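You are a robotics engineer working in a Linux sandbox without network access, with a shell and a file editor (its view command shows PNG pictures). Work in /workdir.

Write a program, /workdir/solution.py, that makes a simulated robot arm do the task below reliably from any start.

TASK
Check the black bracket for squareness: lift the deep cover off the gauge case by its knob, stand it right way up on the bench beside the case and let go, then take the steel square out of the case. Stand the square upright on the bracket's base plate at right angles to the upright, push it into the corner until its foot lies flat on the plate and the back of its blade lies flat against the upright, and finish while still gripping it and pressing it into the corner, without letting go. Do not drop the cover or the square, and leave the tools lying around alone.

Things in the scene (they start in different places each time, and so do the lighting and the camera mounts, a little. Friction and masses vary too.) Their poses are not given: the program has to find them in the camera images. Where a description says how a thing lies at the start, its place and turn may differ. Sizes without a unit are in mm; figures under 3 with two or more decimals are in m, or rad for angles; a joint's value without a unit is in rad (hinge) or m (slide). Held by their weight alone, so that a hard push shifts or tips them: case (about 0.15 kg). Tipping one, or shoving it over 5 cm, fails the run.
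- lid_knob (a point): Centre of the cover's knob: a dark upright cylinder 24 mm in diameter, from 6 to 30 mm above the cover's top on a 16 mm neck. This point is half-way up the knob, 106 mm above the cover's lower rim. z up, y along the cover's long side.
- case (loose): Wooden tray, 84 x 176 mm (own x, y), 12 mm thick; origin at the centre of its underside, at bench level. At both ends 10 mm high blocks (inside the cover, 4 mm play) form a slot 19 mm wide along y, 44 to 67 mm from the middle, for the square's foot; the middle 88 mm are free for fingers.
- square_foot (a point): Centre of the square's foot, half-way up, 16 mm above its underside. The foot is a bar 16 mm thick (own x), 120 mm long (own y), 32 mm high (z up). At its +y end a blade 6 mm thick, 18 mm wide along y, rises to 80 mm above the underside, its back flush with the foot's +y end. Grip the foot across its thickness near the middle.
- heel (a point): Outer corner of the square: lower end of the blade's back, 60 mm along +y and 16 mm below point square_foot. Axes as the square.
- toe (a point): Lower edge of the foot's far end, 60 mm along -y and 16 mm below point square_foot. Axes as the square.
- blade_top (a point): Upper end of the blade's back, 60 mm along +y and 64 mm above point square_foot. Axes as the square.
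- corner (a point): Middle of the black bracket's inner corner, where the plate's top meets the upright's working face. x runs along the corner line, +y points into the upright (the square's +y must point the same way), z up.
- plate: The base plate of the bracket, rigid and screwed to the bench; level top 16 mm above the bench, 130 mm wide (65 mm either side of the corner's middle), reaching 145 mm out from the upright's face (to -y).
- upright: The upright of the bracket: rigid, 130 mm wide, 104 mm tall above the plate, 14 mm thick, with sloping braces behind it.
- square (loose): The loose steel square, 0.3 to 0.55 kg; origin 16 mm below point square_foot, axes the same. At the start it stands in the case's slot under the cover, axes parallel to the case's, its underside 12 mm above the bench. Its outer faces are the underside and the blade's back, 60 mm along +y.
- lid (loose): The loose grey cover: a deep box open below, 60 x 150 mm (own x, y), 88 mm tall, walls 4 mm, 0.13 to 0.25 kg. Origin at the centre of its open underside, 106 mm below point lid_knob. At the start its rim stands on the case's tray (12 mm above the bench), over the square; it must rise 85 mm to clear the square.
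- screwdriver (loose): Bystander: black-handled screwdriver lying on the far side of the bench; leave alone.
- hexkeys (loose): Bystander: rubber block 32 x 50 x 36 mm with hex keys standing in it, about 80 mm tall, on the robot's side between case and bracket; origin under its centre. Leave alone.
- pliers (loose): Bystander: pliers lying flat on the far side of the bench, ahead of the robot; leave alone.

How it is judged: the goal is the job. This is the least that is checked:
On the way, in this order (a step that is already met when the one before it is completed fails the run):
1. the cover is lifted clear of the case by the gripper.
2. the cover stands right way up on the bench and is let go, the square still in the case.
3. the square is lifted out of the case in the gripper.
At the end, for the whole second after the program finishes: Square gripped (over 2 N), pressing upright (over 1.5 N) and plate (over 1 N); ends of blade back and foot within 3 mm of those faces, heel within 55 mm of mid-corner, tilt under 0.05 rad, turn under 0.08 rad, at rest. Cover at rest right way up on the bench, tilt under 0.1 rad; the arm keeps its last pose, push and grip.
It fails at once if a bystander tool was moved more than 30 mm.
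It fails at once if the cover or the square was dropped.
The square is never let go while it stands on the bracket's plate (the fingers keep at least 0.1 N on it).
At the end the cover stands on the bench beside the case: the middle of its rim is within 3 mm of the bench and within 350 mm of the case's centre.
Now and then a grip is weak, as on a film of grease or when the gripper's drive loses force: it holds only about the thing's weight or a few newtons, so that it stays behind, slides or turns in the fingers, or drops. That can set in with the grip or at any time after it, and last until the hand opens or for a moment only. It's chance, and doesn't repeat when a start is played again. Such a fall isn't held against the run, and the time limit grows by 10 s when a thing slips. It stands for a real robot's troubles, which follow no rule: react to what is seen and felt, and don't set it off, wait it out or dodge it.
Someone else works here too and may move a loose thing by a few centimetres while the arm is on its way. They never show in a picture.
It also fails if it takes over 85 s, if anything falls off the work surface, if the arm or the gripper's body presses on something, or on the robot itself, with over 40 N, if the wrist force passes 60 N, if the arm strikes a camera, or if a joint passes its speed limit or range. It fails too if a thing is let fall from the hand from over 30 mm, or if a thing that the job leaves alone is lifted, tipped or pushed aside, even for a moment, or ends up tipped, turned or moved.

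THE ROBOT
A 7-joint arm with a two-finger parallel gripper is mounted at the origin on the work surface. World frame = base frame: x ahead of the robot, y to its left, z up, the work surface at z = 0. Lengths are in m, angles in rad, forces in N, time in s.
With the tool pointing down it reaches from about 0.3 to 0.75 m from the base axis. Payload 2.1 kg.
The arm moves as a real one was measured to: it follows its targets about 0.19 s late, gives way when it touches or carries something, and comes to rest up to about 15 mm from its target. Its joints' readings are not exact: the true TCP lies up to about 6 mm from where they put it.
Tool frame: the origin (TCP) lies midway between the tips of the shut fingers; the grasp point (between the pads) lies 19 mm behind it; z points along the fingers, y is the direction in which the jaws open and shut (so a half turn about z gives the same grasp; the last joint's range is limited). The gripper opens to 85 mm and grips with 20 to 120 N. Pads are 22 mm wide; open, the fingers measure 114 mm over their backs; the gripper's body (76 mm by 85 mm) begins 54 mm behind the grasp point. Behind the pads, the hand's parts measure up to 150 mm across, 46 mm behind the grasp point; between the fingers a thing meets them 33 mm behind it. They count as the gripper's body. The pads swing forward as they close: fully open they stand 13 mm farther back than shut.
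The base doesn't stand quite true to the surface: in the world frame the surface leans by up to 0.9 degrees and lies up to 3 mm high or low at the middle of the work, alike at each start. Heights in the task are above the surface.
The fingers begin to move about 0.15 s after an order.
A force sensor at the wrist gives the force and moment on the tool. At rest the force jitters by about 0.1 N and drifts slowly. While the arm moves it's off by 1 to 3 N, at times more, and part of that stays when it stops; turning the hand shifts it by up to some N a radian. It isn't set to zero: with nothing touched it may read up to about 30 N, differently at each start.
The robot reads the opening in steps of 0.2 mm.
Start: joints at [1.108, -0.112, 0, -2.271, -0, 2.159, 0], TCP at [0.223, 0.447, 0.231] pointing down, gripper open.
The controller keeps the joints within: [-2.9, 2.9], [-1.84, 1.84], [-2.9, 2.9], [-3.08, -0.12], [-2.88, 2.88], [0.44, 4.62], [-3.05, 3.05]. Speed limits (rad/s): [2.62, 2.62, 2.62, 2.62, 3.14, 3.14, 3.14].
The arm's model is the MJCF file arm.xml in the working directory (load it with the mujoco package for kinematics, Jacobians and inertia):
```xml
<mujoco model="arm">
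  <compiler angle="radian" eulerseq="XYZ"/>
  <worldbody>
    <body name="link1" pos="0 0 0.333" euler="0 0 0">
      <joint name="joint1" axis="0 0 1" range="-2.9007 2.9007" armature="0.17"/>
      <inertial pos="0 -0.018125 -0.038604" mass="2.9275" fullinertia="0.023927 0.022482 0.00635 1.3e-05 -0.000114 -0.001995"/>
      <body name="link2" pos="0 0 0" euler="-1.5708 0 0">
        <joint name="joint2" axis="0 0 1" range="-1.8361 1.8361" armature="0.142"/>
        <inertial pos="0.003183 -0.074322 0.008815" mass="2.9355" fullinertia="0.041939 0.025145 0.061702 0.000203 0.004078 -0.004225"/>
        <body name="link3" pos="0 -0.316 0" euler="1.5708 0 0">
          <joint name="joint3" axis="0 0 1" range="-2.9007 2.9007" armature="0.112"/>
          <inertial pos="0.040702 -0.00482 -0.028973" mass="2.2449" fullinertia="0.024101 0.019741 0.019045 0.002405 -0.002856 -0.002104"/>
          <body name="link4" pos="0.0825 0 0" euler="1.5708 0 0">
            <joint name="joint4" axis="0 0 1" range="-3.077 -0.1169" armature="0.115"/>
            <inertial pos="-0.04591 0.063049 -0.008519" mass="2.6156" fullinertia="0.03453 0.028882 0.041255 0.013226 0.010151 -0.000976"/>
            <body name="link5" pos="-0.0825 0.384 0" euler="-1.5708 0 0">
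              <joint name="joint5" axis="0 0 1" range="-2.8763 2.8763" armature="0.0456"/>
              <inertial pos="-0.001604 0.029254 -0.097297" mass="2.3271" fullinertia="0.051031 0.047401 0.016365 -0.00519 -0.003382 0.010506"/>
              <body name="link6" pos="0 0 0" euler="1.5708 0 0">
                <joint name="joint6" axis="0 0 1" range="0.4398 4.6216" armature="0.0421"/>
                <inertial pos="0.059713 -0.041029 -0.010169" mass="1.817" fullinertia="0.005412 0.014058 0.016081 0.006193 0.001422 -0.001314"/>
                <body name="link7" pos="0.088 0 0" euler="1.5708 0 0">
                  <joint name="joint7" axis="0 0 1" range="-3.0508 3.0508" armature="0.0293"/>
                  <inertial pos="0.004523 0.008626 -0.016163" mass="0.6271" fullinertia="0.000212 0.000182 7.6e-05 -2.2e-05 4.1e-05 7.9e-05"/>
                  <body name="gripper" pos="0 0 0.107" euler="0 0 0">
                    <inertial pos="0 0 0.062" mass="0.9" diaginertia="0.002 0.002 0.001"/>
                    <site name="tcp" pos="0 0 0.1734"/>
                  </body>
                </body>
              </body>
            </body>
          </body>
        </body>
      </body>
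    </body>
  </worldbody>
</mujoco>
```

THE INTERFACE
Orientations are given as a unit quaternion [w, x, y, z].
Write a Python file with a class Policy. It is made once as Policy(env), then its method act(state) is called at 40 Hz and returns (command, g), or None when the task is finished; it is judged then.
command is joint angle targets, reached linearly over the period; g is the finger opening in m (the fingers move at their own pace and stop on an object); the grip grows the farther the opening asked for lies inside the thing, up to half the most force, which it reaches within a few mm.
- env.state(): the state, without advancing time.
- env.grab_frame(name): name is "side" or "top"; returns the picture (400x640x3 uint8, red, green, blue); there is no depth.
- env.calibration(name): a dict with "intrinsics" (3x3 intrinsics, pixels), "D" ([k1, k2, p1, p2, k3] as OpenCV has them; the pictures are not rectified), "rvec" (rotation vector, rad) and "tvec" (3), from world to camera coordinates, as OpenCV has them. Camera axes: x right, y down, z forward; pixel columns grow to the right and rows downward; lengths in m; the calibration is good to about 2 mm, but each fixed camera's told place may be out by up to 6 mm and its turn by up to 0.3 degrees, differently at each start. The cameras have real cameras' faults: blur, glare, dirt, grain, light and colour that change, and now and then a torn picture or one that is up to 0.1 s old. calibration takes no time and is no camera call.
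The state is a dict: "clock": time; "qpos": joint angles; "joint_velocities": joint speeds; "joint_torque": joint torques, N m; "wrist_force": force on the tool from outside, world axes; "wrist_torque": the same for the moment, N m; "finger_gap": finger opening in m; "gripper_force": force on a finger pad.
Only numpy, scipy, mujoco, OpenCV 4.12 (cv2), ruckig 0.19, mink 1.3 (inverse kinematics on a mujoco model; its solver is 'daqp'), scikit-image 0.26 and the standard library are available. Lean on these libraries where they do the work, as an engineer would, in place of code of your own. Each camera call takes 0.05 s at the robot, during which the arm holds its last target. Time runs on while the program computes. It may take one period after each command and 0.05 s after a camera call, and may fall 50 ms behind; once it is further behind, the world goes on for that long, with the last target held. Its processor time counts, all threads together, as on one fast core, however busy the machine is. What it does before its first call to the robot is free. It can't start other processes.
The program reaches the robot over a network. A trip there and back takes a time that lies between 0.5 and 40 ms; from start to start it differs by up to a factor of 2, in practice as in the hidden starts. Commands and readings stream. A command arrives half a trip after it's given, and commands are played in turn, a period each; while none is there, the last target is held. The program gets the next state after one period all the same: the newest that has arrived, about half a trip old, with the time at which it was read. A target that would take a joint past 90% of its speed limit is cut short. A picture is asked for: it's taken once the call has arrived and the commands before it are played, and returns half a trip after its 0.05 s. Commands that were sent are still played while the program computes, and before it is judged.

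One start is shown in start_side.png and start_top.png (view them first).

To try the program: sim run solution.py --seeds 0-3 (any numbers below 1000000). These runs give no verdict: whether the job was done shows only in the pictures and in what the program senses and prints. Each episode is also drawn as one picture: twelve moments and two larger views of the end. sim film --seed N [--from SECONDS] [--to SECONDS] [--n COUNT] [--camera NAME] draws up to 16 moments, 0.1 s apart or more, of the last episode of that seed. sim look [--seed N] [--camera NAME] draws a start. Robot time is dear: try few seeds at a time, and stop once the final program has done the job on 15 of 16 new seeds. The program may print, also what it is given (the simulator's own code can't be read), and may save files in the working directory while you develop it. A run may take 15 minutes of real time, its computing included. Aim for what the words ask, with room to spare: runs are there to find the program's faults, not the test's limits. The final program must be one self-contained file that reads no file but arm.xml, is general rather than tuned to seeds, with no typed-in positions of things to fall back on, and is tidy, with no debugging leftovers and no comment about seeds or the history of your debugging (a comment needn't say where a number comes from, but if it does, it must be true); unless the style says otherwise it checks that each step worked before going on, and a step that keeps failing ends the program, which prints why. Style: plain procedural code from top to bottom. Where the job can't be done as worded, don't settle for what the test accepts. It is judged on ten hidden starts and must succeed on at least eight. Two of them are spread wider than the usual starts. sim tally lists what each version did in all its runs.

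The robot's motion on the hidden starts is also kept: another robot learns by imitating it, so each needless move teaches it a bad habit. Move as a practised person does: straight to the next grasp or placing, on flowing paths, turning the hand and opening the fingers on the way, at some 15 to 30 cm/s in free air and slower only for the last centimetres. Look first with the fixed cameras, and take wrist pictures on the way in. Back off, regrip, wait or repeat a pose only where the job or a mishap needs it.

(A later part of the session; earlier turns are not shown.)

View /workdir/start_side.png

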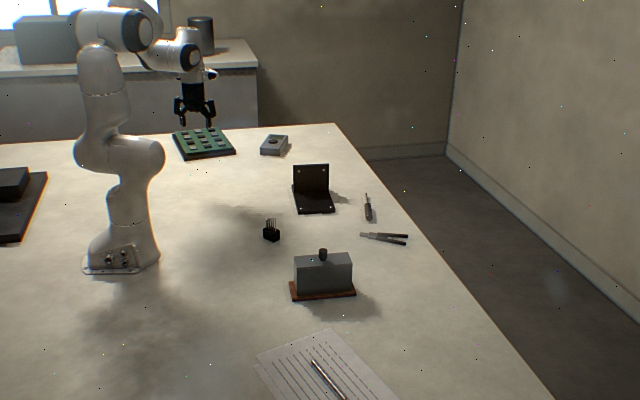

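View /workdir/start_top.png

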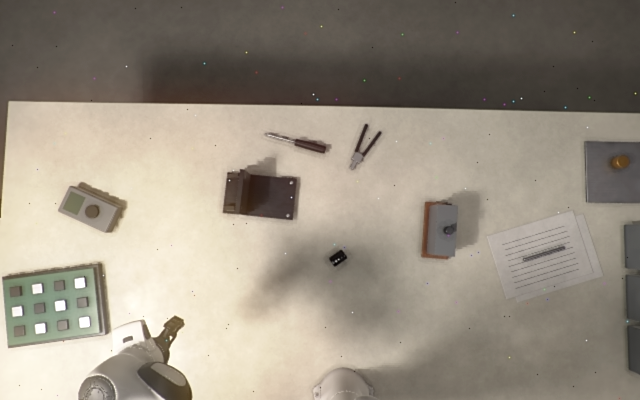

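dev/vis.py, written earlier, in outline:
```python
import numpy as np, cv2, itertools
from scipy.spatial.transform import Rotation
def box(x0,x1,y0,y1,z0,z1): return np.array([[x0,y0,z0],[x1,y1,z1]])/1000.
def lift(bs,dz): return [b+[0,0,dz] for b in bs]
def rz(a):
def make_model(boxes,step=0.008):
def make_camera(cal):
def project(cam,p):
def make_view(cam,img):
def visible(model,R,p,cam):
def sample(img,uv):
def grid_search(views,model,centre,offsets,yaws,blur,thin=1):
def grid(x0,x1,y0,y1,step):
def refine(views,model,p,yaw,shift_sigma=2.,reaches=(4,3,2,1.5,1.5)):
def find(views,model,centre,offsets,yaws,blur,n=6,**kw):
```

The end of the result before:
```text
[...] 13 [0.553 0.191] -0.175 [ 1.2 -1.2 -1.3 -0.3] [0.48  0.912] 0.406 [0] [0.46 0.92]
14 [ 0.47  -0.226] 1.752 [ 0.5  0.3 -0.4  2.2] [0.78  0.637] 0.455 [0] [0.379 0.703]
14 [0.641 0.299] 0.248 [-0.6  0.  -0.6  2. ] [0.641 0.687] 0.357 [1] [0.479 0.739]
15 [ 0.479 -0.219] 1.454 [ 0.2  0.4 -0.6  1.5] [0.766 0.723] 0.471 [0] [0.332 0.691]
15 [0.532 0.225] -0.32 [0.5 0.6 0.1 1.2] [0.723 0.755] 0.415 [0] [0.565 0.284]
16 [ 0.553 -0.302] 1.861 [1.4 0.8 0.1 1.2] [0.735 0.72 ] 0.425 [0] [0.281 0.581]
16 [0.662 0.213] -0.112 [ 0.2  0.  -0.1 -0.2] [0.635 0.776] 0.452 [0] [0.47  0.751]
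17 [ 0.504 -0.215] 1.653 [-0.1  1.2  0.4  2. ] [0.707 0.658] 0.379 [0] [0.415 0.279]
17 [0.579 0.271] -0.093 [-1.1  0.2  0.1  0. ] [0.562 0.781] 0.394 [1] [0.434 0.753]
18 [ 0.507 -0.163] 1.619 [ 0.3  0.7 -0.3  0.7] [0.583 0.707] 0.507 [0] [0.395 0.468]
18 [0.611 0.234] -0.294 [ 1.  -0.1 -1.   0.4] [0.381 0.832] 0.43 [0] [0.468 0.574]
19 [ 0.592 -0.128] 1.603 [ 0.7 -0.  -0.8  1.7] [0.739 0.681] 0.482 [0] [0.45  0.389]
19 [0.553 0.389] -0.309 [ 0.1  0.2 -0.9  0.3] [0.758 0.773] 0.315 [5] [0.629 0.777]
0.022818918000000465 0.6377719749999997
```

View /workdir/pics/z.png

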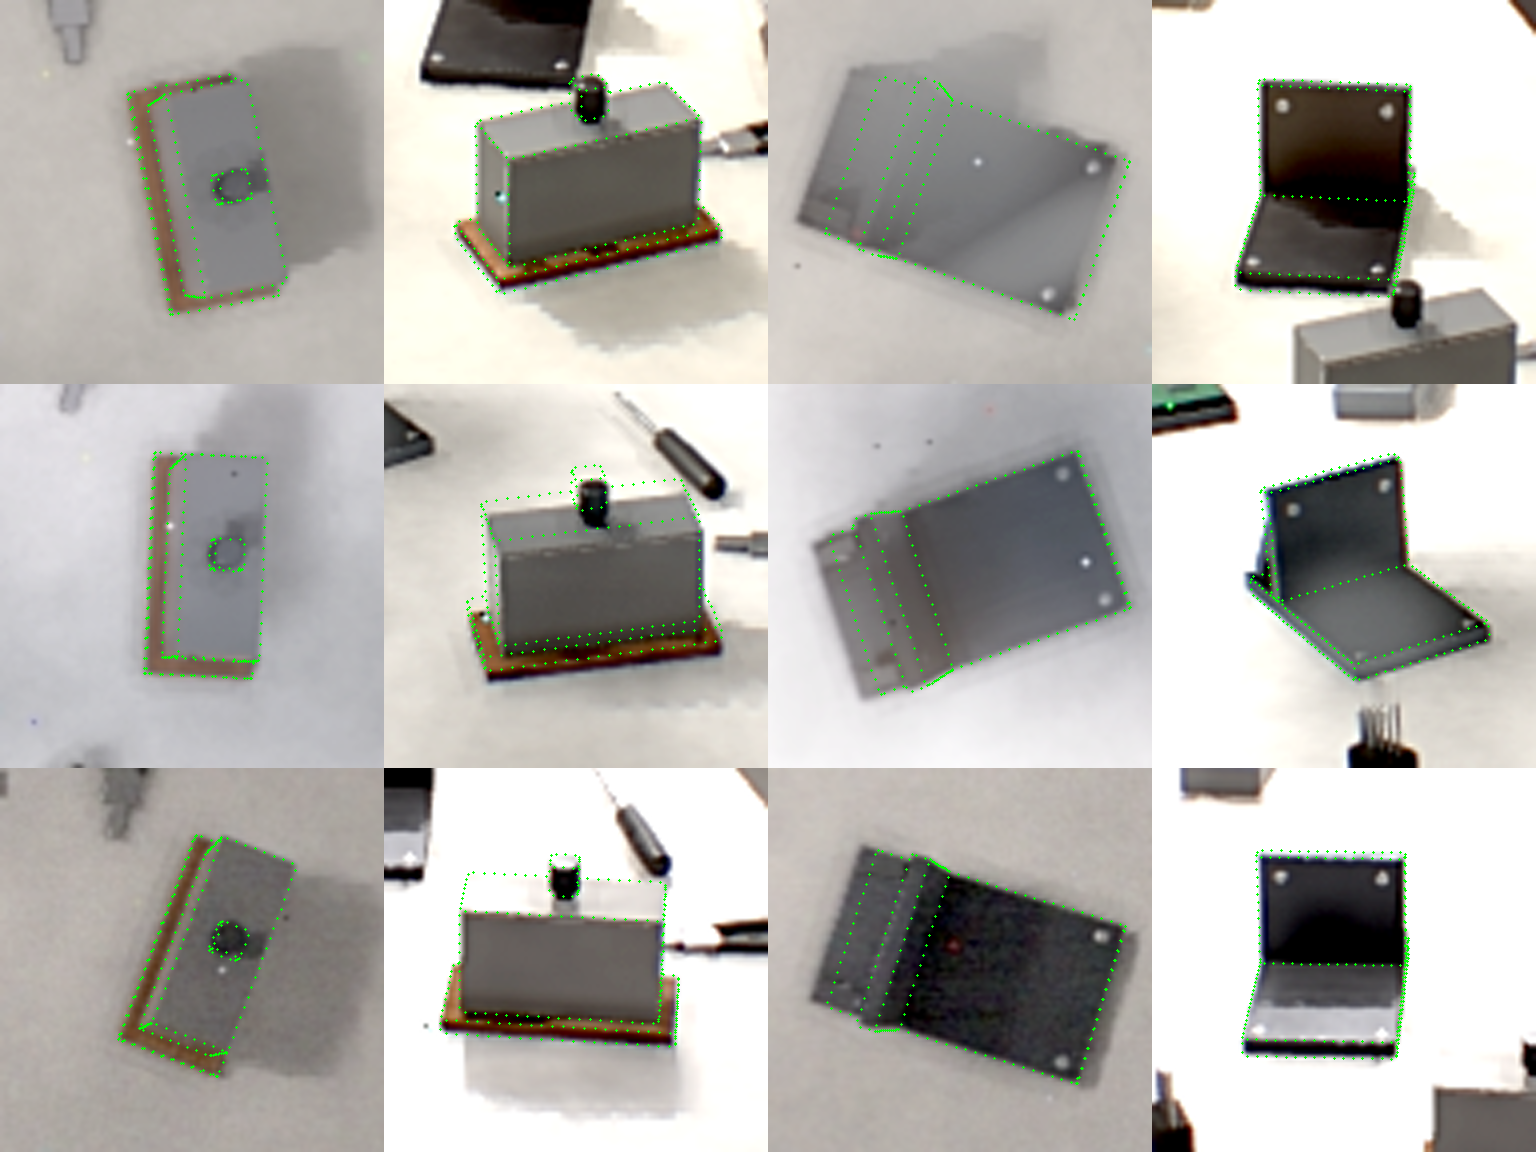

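```bash
cd /workdir; cat > dev/ident.py <<'E'
import numpy as np, pickle, mujoco, mink, ruckig
from scipy.spatial.transform import Rotation as Rot
DT=.025
M=mujoco.MjModel.from_xml_path('arm.xml'); D=mujoco.MjData(M)
def fk(q):
    D.qpos[:]=q; mujoco.mj_kinematics(M,D); return D.site_xpos[0].copy(),D.site_xmat[0].reshape(3,3).copy()
def rot(yaw): return Rot.from_euler('xz',[np.pi,yaw]).as_matrix()
class Policy:
    def __init__(s,env):
        s.env=env; s.log=[]; s.fr=[]; s.st=env.state(); s.g=.085
        s.cfg=mink.Configuration(M); s.cfg.update(s.st['qpos'])
        s.task=mink.FrameTask('tcp','site',1.,.3); s.post=mink.PostureTask(M,[0,0,.01,0,0,0,0]); s.post.set_target(s.st['qpos'])
        p,R=fk(s.st['qpos']); s.x=np.r_[p,np.arctan2(R[1,0],R[0,0])]
        s.gen=s.run(); s.tag=''
    def out(s):
        s.task.set_target(mink.SE3.from_rotation_and_translation(mink.SO3.from_matrix(rot(s.x[3])),s.x[:3]))
        for i in range(2): s.cfg.integrate_inplace(mink.solve_ik(s.cfg,[s.task,s.post],1.,'daqp',1e-6),1.)
        s.log.append(dict(s.st,cmd=s.cfg.q.copy(),x=s.x.copy(),g=s.g,tag=s.tag))
        return s.cfg.q.copy(),s.g
    def move(s,x,T):
        x0=s.x.copy(); n=int(T/DT)
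        for i in range(1,n+1):
            u=i/n; s.x=x0+(np.array(x)-x0)*u**3*(10-15*u+6*u*u); yield s.out()
    def wait(s,T): yield from s.move(s.x,T)
    def snap(s): s.fr.append((len(s.log),{n:s.env.grab_frame(n) for n in('top','side')}))
    def touch(s,deep):
        s.tag='pre'; yield from s.wait(.6); f0=s.st['wrist_force'].copy(); s.tag='down'
        while s.st['wrist_force'][2]-f0[2]<deep and s.x[2]>-.04: s.x[2]-=.02*DT; yield s.out()
        s.tag='hold'; yield from s.wait(.5); s.tag='up'
        yield from s.move(s.x+[0,0,.04,0],.8); s.tag=''
    def run(s):
        s.snap(); s.g=0.
        yield from s.move([.25,.3,.25,1.],1.)
        yield from s.move([.3,.22,.025,.5],1.5); yield from s.touch(6)
        yield from s.move([.3,.2,.25,.5],1.)
        s.g=.05
        yield from s.move([.5,-.2,.22,0],2.); yield from s.wait(1.); s.snap()
        yield from s.move([.5,-.2,.16,0],.8); yield from s.wait(.6); s.snap()
        s.g=0.
        yield from s.move([.4,-.36,.16,0],1.2)
        yield from s.move([.4,-.36,.025,0],1.); yield from s.touch(12); s.snap()
        yield from s.move([.68,-.33,.025,0],1.6); yield from s.touch(6)
        yield from s.move([.66,-.33,.25,0],1.2)
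        yield from s.move([.5,.05,.25,0],1.6)
        yield from s.move([.5,.05,.025,0],1.3); yield from s.touch(6);s.snap()
        cal={n:s.env.calibration(n) for n in('side','top')}
        k=int(abs(cal['top']['tvec'][0])*1e8)
        pickle.dump(dict(log=s.log,fr=s.fr,cal=cal),open(f'/workdir/data/id{k}.pkl','wb')); print('saved',k)
    def act(s,st):
        s.st=st; return next(s.gen,None)
E
sim run dev/ident.py --seeds 15 ; sim run dev/ident.py --seeds 17; python -c "import matplotlib; print(matplotlib.__version__)"; ls pics data
```

```text
seed 15: ran (32.89 s)
  peaks (forces smoothed over 0.04 s; joint_speed as a share of its limit): {'wrist_N': 14.99, 'joint_speed': 0.48}
  printed:
    saved 7001556
seed 15 drawn, picture: /workdir/pics/film_21_15.png
1 run
seed 17: ran (31.57 s)
  peaks (forces smoothed over 0.04 s; joint_speed as a share of its limit): {'wrist_N': 13.75, 'joint_speed': 0.48}
  printed:
    saved 7362659
seed 17 drawn, picture: /workdir/pics/film_22_17.png
1 run
data:
id7001556.pkl
id7362659.pkl
s0.pkl
s1.pkl
s10.pkl
s11.pkl
s12.pkl
s13.pkl
s14.pkl
s15.pkl
s16.pkl
s17.pkl
s18.pkl
s19.pkl
s2.pkl
s3.pkl
s4.pkl
s5.pkl
s6.pkl
s7.pkl
s8.pkl
s9.pkl

pics:
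film_21_15.png
film_22_17.png
look_1.png
look_2.png
m_side.png
m_top.png
z.png
Traceback (most recent call last):
  File "<string>", line 1, in <module>
    import matplotlib; print(matplotlib.__version__)
    ^^^^^^^^^^^^^^^^^
ModuleNotFoundError: No module named 'matplotlib'
```

View /workdir/pics/film_21_15.png

```bash
cd /workdir; cat > dev/plot.py <<'E'
import numpy as np,cv2
COL=[(0,0,220),(0,150,0),(220,0,0),(0,160,200),(200,0,200),(160,160,0),(0,0,0)]
def plot(t,panels,fn='pics/p.png',W=1500,H=190,marks=()):
    out=[]
    for name,Y in panels:
        Y=np.array(Y,float).reshape(len(t),-1); im=np.full((H,W,3),255,np.uint8); lo,hi=np.nanmin(Y),np.nanmax(Y)+1e-9
        X=60+(t-t[0])/(t[-1]-t[0])*(W-70); fy=lambda y:H-15-(y-lo)/(hi-lo)*(H-30)
        st=10**np.floor(np.log10((hi-lo)/2.5)); st*= 5 if (hi-lo)/st>16 else 2 if (hi-lo)/st>8 else 1
        for y in np.arange(np.ceil(lo/st)*st,hi,st):
            cv2.line(im,(60,int(fy(y))),(W,int(fy(y))),(220,220,220)); cv2.putText(im,f'{round(y,6):.4g}',(2,int(fy(y))+4),0,.4,(0,0,0))
        for s in range(int(np.ceil(t[0])),int(t[-1])+1):
            x=int(60+(s-t[0])/(t[-1]-t[0])*(W-70)); cv2.line(im,(x,0),(x,H),(225,225,225)); cv2.putText(im,str(s),(x,H-2),0,.4,(0,0,0))
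        for k in range(Y.shape[1]): cv2.polylines(im,[np.c_[X,fy(Y[:,k])].astype(np.int32)],False,COL[k%7],1,cv2.LINE_AA)
        cv2.putText(im,name,(70,14),0,.5,(0,0,0)); cv2.line(im,(0,H-1),(W,H-1),(0,0,0)); out.append(im)
    cv2.imwrite(fn,np.vstack(out))
E
cat > dev/a1.py <<'E'
import sys,pickle; sys.path.insert(0,'dev')
from ident import *; from plot import plot
np.set_printoptions(precision=4,suppress=True,linewidth=200)
for k in (7362659,7001556):
    d=pickle.load(open(f'data/id{k}.pkl','rb')); L=d['log']; A=lambda k:np.array([l[k] for l in L])
    t=A('clock'); q=A('qpos'); c=A('cmd'); P=[fk(x) for x in q]; p=np.array([a for a,b in P]); x=A('x')
    er=np.array([Rot.from_matrix(R@rot(y).T).as_rotvec() for (a,R),y in zip(P,x[:,3])])
    F=A('wrist_force')-L[0]['wrist_force']; T=A('wrist_torque')-L[0]['wrist_torque']
    tag=A('tag')
    for i in range(1,len(L)):
        if tag[i]=='down' and tag[i-1]=='pre': i0=i
        if tag[i]=='up' and tag[i-1]=='hold': print(p[i],x[i],F[i]-F[i0],(p-x[:,:3])[i]-(p-x[:,:3])[i0],er[i])
plot(t,[('p-x mm',1e3*(p-x[:,:3])),('p-x delayed mm',1e3*(p-np.array([np.interp(t-.19,t,x[:,i]) for i in range(3)]).T)),('rot err',er),('q-cmd delayed',q-np.array([np.interp(t-.19,t,c[:,i]) for i in range(7)]).T),('F',F),('T',T),('z',np.c_[p[:,2],x[:,2],A('finger_gap')])])
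E
python dev/a1.py
```

View /workdir/pics/p.png

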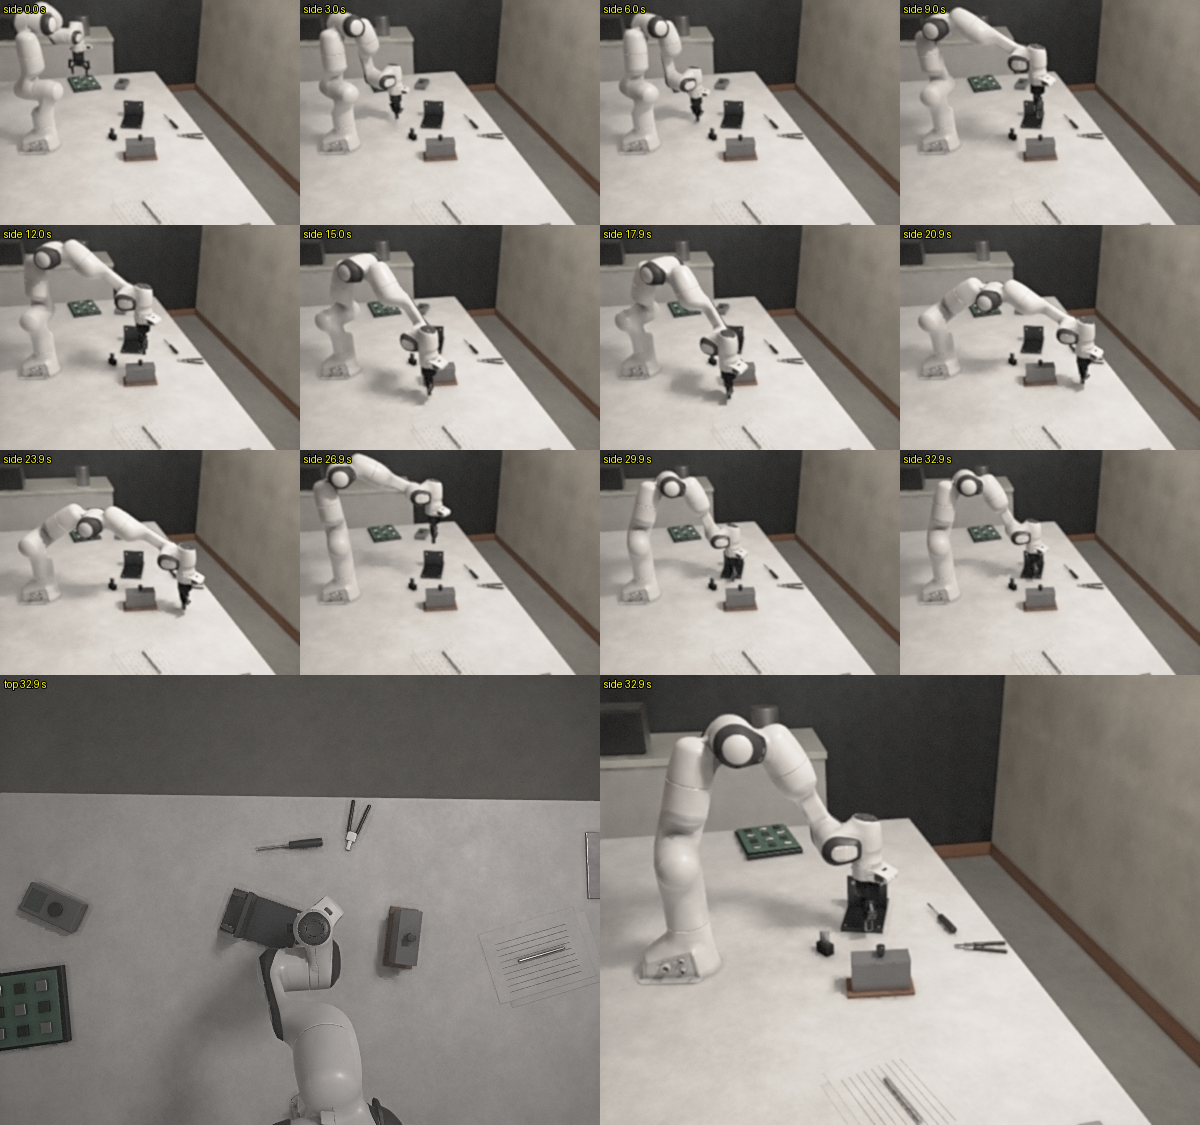

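```text
[0.2968 0.2154 0.0016] [ 0.3    0.22  -0.007  0.5  ] [-3.9228 -2.9395 11.2847] [-0.0001 -0.0004  0.0076] [-0.0043  0.0042  0.016 ]
[ 0.3956 -0.3558  0.0028] [ 0.4   -0.36  -0.005  0.   ] [-1.589   0.9009  4.2584] [-0.0011  0.0009  0.0091] [ 0.0054  0.0093 -0.0119]
[ 0.6733 -0.3258  0.0016] [ 0.68  -0.33  -0.005  0.   ] [-1.0035  0.5771  3.4202] [-0.0044  0.0021  0.0058] [0.0085 0.0116 0.0176]
[0.494  0.0489 0.0006] [ 0.5    0.05  -0.007  0.   ] [-2.8022  0.0438  6.1731] [-0.0016 -0.0001  0.0084] [0.0012 0.0097 0.0152]
[0.2968 0.2154 0.0016] [ 0.3    0.22  -0.007  0.5  ] [-3.8739 -2.9283 11.3241] [-0.     -0.0004  0.0076] [-0.0043  0.0042  0.016 ]
[ 0.3956 -0.3558  0.0026] [ 0.4  -0.36 -0.02  0.  ] [-4.817   2.551  13.8969] [-0.0011  0.0009  0.0239] [ 0.0053  0.0093 -0.0119]
[ 0.6732 -0.3258  0.0014] [ 0.68   -0.33   -0.0135  0.    ] [-2.6584  0.837   7.5885] [-0.0044  0.0021  0.0142] [0.0086 0.0118 0.0173]
[0.494  0.0489 0.0006] [ 0.5     0.05   -0.0085  0.    ] [-2.9672  0.0865  6.6425] [-0.0015 -0.0001  0.01  ] [0.0012 0.0097 0.0152]
```

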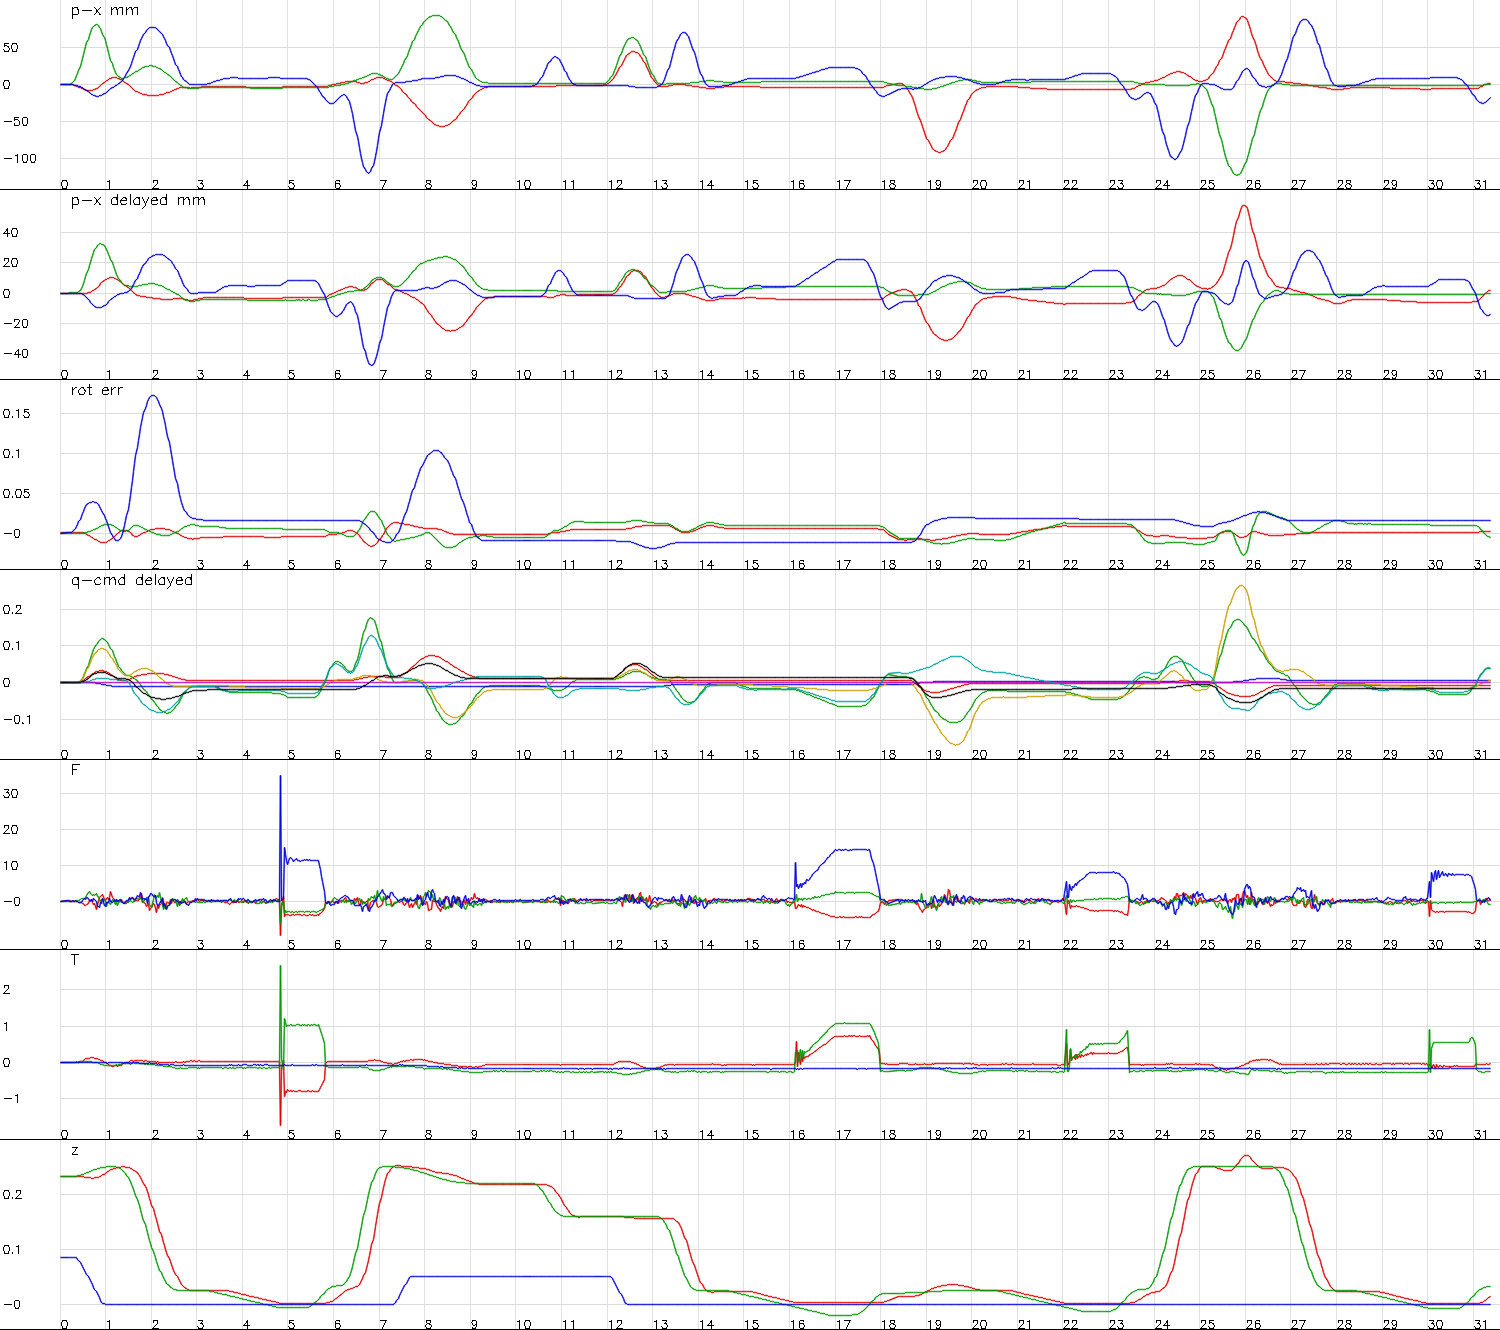

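```bash
cd /workdir; cat > dev/a2.py <<'E'
import sys,pickle; sys.path.insert(0,'dev')
from ident import *; from plot import plot
from scipy.signal import savgol_filter
np.set_printoptions(precision=3,suppress=True,linewidth=200)
for k in (7362659,7001556):
    d=pickle.load(open(f'data/id{k}.pkl','rb')); L=d['log']; A=lambda k:np.array([l[k] for l in L])
    t=A('clock'); q=A('qpos'); c=A('cmd'); v=A('joint_velocities'); tau=A('joint_torque'); tag=A('tag')
    print(t[:8],np.unique(np.diff(t).round(3)))
    a=np.gradient(v,t,axis=0); free=(tag=='')|(tag=='pre')
    Ma=[];JJ=[];JR=[];G=[]
    for i in range(len(t)):
        D.qpos[:]=q[i]; D.qvel[:]=v[i]; D.qacc[:]=a[i]; mujoco.mj_inverse(M,D); Ma.append(D.qfrc_inverse-D.qfrc_bias); G.append(D.qfrc_bias.copy())
        jp=np.zeros((3,7));jr=jp.copy(); mujoco.mj_jac(M,D,jp,jr,D.xpos[-1],M.nbody-1); JJ.append(jp.T@jp); JR.append(jr.T@jr)
    Ma,JJ,JR,G=map(np.array,(Ma,JJ,JR,G))
    for dl in (.025,.05,.075,.1,.125):
        e=np.array([np.interp(t-dl,t,c[:,i]) for i in range(7)]).T-q
        out=[]
        for j in range(7):
            m=free&(np.abs(v[:,j])>.01)
            if m.sum()<10: continue
            X=np.c_[v[:,j],np.sign(v[:,j]),Ma[:,j],np.ones(len(t))][m]; b=np.linalg.lstsq(X,e[m,j],rcond=None)[0]
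            out.append(np.r_[j,b,np.std(X@b-e[m,j])]*[1,1,1000,1000,1000,1000])
        print(dl); print(np.array(out))
    # hybrid model on torque
    for dl in (.025,.05,.075,.1):
        e=np.array([np.interp(t-dl,t,c[:,i]) for i in range(7)]).T-q
        mv=lambda A,x:np.einsum('nij,nj->ni',A,x)
        X=np.concatenate([e[:,:,None]*np.eye(7),-v[:,:,None]*np.eye(7),np.stack([mv(JJ,e),mv(JR,e),-mv(JJ,v),-mv(JR,v)],-1),-np.tanh(v/.005)[:,:,None]*np.eye(7)],-1)
        m=np.abs(v)>.01; m&=free[:,None]
        b=np.linalg.lstsq(X[m],Ma[m],rcond=None)[0]; print(dl,b,np.std(X[m]@b-Ma[m]))
E
python dev/a2.py
cat > dev/a3.py <<'E'
import sys,pickle; sys.path.insert(0,'dev')
from ident import fk; from vis import *
d=pickle.load(open('data/id7001556.pkl','rb')); rows=[]
for n in('top','side'):
    cam=make_camera(d['cal'][n]); r=[]
    for i,f in d['fr'][1:4]:
        p,R=fk(d['log'][i]['qpos']); u=project(cam,p); c=u.round().astype(int)
        im=cv2.remap(f[n],*cam['maps'],cv2.INTER_LINEAR)[c[1]-60:c[1]+40,c[0]-50:c[0]+50,::-1]
        im=cv2.resize((255*(im/255)**.7).astype(np.uint8),None,fx=5,fy=5,interpolation=cv2.INTER_CUBIC)
        cv2.circle(im,tuple(((u-c+[50.5,60.5])*5).astype(int)),2,(0,255,0),-1); r.append(im)
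    rows.append(np.hstack(r))
cv2.imwrite('pics/z.png',np.vstack(rows))
E
python dev/a3.py
```

View /workdir/pics/z.png

```text
[0.    0.175 0.2   0.225 0.25  0.275 0.3   0.325] [0.025 0.175 0.192 0.2  ]
0.025
[[   0.       0.198    9.373   12.802   -4.499   10.883]
 [   1.       0.239   26.739   18.096   -7.499   29.499]
 [   2.      -0.19     2.762    1.311   -0.738    5.757]
 [   3.       0.306    3.538    9.689   -1.15    46.393]
 [   5.       0.193   30.108 -187.425    2.888   28.459]
 [   6.       0.193   21.659  809.402    3.567    5.93 ]]
0.05
[[   0.       0.178    8.325   10.425   -4.281    8.953]
 [   1.       0.23    21.81    15.643   -7.342   25.679]
 [   2.      -0.19     2.762    1.311   -0.738    5.757]
 [   3.       0.288    2.015    7.265   -1.693   40.867]
 [   5.       0.177   27.553 -156.226    2.289   23.689]
 [   6.       0.174   20.653  655.923    3.414    5.285]]
0.075
[[   0.       0.158    7.458    8.274   -4.088    7.308]
 [   1.       0.218   17.501   13.248   -7.243   22.348]
 [   2.      -0.19     2.762    1.311   -0.738    5.757]
 [   3.       0.268    0.657    5.066   -2.203   35.986]
 [   5.       0.16    25.424 -126.578    1.677   19.617]
 [   6.       0.154   19.817  515.443    3.267    4.85 ]]
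0.1
[[  0.      0.136   6.752   6.372  -3.922   5.963]
 [  1.      0.204  13.821  10.944  -7.197  19.577]
 [  2.     -0.19    2.762   1.311  -0.738   5.757]
 [  3.      0.248  -0.524   3.121  -2.672  31.874]
 [  5.      0.141  23.705 -98.933   1.067  16.363]
 [  6.      0.133  19.132 389.469   3.125   4.586]]
0.125
[[  0.      0.114   6.186   4.738  -3.787   4.928]
 [  1.      0.188  10.763   8.765  -7.2    17.43 ]
 [  2.     -0.19    2.762   1.311  -0.738   5.757]
 [  3.      0.226  -1.521   1.457  -3.097  28.648]
 [  5.      0.121  22.375 -73.748   0.473  14.027]
 [  6.      0.11   18.571 279.406   2.987   4.448]]
0.025 [ 19.094  19.305  59.371   3.421  -0.      5.741  -0.851   4.673   4.58  -16.558   1.699   0.      1.004  -0.321 161.517  -0.952  26.49   -0.901   0.622   1.258   0.695   0.467   0.      0.052
  -0.009] 0.4731783256715552
0.05 [ 25.255  22.663  60.234   4.599  -0.      7.493  -1.354   5.426   5.366 -14.606   2.092   0.      1.207  -0.386 188.314  -1.437  27.742  -0.933   0.65    1.231   0.645   0.496   0.      0.075
  -0.028] 0.46512085601019315
0.075 [ 34.25   27.263  61.708   6.221  -0.     10.249  -1.939   6.368   6.358 -12.82    2.575  -0.      1.494  -0.436 219.768  -1.696  28.303  -0.874   0.695   1.206   0.601   0.532   0.      0.119
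  -0.045] 0.4687670846790996
0.1 [ 47.272  33.622  63.998   8.264  -0.     14.548  -2.328   7.466   7.6   -11.31    3.108   0.      1.872  -0.421 255.287  -1.571  27.697  -0.7     0.762   1.182   0.568   0.575   0.      0.194
  -0.053] 0.491382387529943
[0.    0.192 0.217 0.242 0.267 0.292 0.317 0.342] [0.025 0.192 0.208]
0.025
[[   0.       0.204    9.885   13.626   -4.555   11.557]
 [   1.       0.242   28.112   18.794   -7.235   30.742]
 [   2.      -0.228    3.634    1.285   -1.069    5.635]
 [   3.       0.313    3.694   10.462   -1.172   48.136]
 [   5.       0.197   31.836 -198.253    2.892   30.282]
 [   6.       0.199   21.919  861.279    3.623    6.165]]
0.05
[[   0.       0.185    8.749   11.183   -4.335    9.537]
 [   1.       0.233   23.14    16.362   -7.07    26.82 ]
 [   2.      -0.228    3.634    1.284   -1.069    5.635]
 [   3.       0.295    2.111    7.967   -1.765   42.435]
 [   5.       0.182   28.969 -166.304    2.353   25.281]
 [   6.       0.181   20.882  704.305    3.465    5.455]]
0.075
[[   0.       0.165    7.802    8.958   -4.139    7.798]
 [   1.       0.222   18.771   13.975   -6.965   23.369]
 [   2.      -0.228    3.634    1.284   -1.069    5.635]
 [   3.       0.275    0.693    5.69    -2.319   37.345]
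 [   5.       0.165   26.551 -135.839    1.791   20.939]
 [   6.       0.161   20.015  559.733    3.313    4.963]]
0.1
[[   0.       0.143    7.025    6.973   -3.968    6.353]
 [   1.       0.208   15.016   11.665   -6.917   20.461]
 [   2.      -0.228    3.634    1.284   -1.069    5.634]
 [   3.       0.255   -0.547    3.66    -2.829   32.991]
 [   5.       0.147   24.572 -107.302    1.217   17.377]
 [   6.       0.14    19.298  429.091    3.167    4.654]]
0.125
[[  0.      0.121   6.397   5.25   -3.827   5.218]
 [  1.      0.193  11.871   9.465  -6.92   18.161]
 [  2.     -0.228   3.634   1.284  -1.069   5.634]
 [  3.      0.234  -1.601   1.904  -3.289  29.494]
 [  5.      0.128  23.011 -81.147   0.646  14.707]
 [  6.      0.118  18.709 313.819   3.024   4.486]]
0.025 [ 17.66   18.566  56.745   3.037   0.      5.237  -0.725   4.442   4.421 -17.833   1.577   0.      0.941  -0.305 153.112  -0.913  26.106  -0.904   0.617   1.238   0.71    0.449   0.      0.044
  -0.005] 0.4798556584275468
0.05 [ 23.107  21.64   57.711   4.074   0.      6.739  -1.176   5.138   5.152 -16.165   1.937  -0.      1.12   -0.368 178.348  -1.41   27.486  -0.95    0.641   1.214   0.667   0.476   0.      0.064
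  -0.023] 0.4678938311775344
0.075 [ 31.016  25.806  59.195   5.526   0.      9.092  -1.729   6.015   6.07  -14.635   2.39    0.      1.374  -0.423 208.264  -1.719  28.312  -0.913   0.679   1.194   0.629   0.51    0.      0.1
  -0.039] 0.4657223897905741
0.1 [ 42.537  31.549  61.452   7.428  -0.     12.812  -2.201   7.07    7.223 -13.338   2.916   0.      1.722  -0.432 242.594  -1.676  28.141  -0.766   0.737   1.176   0.6     0.551   0.      0.164
  -0.05 ] 0.47986297196829053
```

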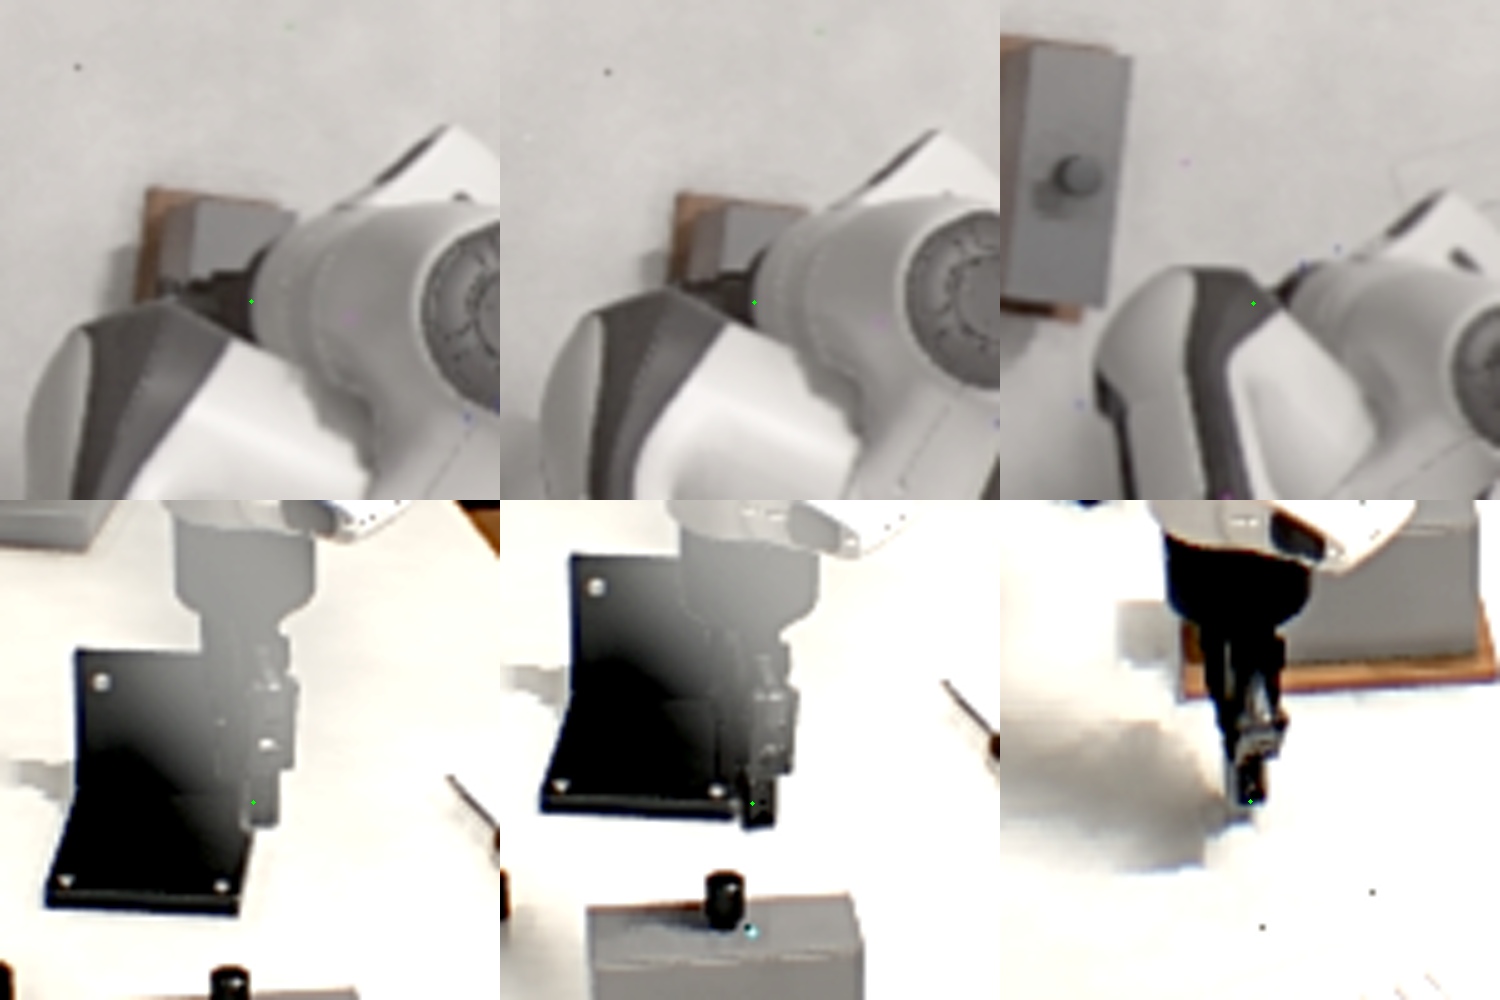

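```bash
cd /workdir; cat > dev/a2.py <<'E'
import sys,pickle; sys.path.insert(0,'dev')
from ident import *; from plot import plot
from scipy.signal import lfilter
np.set_printoptions(precision=3,suppress=True,linewidth=200)
for k in (7362659,):
    d=pickle.load(open(f'data/id{k}.pkl','rb')); L=d['log']; A=lambda k:np.array([l[k] for l in L])
    t=A('clock'); q=A('qpos'); c=A('cmd'); v=A('joint_velocities'); tau=A('joint_torque'); tag=A('tag')
    a=np.gradient(v,t,axis=0); free=(tag=='')|(tag=='pre')
    Ma=[];JJ=[];JR=[];G=[];JT=[]
    for i in range(len(t)):
        D.qpos[:]=q[i]; D.qvel[:]=v[i]; D.qacc[:]=a[i]; mujoco.mj_inverse(M,D); Ma.append(D.qfrc_inverse-D.qfrc_bias); G.append(D.qfrc_bias.copy())
        jp=np.zeros((3,7));jr=jp.copy(); mujoco.mj_jac(M,D,jp,jr,D.xpos[-1],M.nbody-1); JJ.append(jp.T@jp); JR.append(jr.T@jr)
        mujoco.mj_jacSite(M,D,jp,jr,0); JT.append(jp.T@jp)
    Ma,JJ,JR,G,JT=map(np.array,(Ma,JJ,JR,G,JT))
    tt=np.arange(0,t[-1],.001); cc=np.array([np.interp(tt,t,c[:,i]) for i in range(7)]).T
    mv=lambda A,x:np.einsum('nij,nj->ni',A,x)
    res=[]
    for nm,Jx in(('fl',JJ),('tcp',JT)):
     for T in (.001,.02,.04,.06,.08,.1,.13):
      al=.001/T; cf=lfilter([al],[1,al-1],cc-cc[0],axis=0)+cc[0]
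      for dl in np.arange(.025,.22,.0125):
        e=np.array([np.interp(t-dl,tt,cf[:,i]) for i in range(7)]).T-q
        X=np.concatenate([e[:,:,None]*np.eye(7),-v[:,:,None]*np.eye(7),np.stack([mv(Jx,e),mv(JR,e),-mv(Jx,v),-mv(JR,v)],-1),-np.tanh(v/.005)[:,:,None]*np.eye(7)],-1)
        X=X.reshape(-1,25); y=(tau-G).ravel()
        b=np.linalg.lstsq(X,y,rcond=None)[0]; res.append((np.std(X@b-y),nm,T,dl,b))
    for r in sorted(res,key=lambda r:r[0])[:5]: print(r)
    plot(t,[(f'j{j}',np.c_[(tau-G)[:,j],Ma[:,j],v[:,j],10*(c-q)[:,j]]) for j in range(7)])
E
python dev/a2.py
```

View /workdir/pics/p.png

```text
(np.float64(0.23435479316355629), 'fl', 0.13, np.float64(0.025), array([  28.428,   39.853,   54.262,   16.562, -144.226,   20.592,   11.958,    3.327,    7.484,  -15.19 ,    4.221,    3.524,    1.442,    1.083,  277.593,   10.398,   16.871,    1.125,   -0.2  ,
         -0.016,    0.168,   -0.306,   -0.023,   -0.161,   -0.039]))
(np.float64(0.23836719781879603), 'fl', 0.13, np.float64(0.037500000000000006), array([  29.844,   41.817,   52.756,   17.474, -282.814,   22.071,   12.157,    3.099,    7.512,  -15.533,    4.245,    3.879,    1.336,    0.988,  295.381,   10.493,   15.113,    1.085,   -0.223,
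         -0.022,    0.166,   -0.284,   -0.028,   -0.141,   -0.042]))
(np.float64(0.24286273546244194), 'fl', 0.1, np.float64(0.037500000000000006), array([ 31.447,  38.841,  57.127,  16.147, -77.429,  21.244,  11.784,   4.059,   7.936, -17.074,   4.479,   2.842,   1.824,   1.24 , 282.303,  10.721,  21.476,   1.308,  -0.119,   0.021,   0.166,
        -0.303,  -0.019,  -0.139,  -0.026]))
(np.float64(0.24627020816201778), 'fl', 0.1, np.float64(0.05000000000000001), array([  33.332,   40.929,   55.869,   17.102, -215.531,   22.971,   11.856,    3.851,    8.042,  -17.941,    4.548,    3.066,    1.75 ,    1.139,  303.664,   11.002,   20.191,    1.288,   -0.132,
          0.024,    0.167,   -0.277,   -0.023,   -0.112,   -0.028]))
(np.float64(0.24799827187054305), 'fl', 0.1, np.float64(0.025), array([ 29.398,  36.592,  58.144,  14.984,  45.438,  19.444,  11.657,   4.19 ,   7.753, -16.169,   4.338,   2.661,   1.85 ,   1.333, 261.001,  10.435,  22.319,   1.329,  -0.11 ,   0.011,   0.158,
        -0.333,  -0.015,  -0.167,  -0.026]))
```

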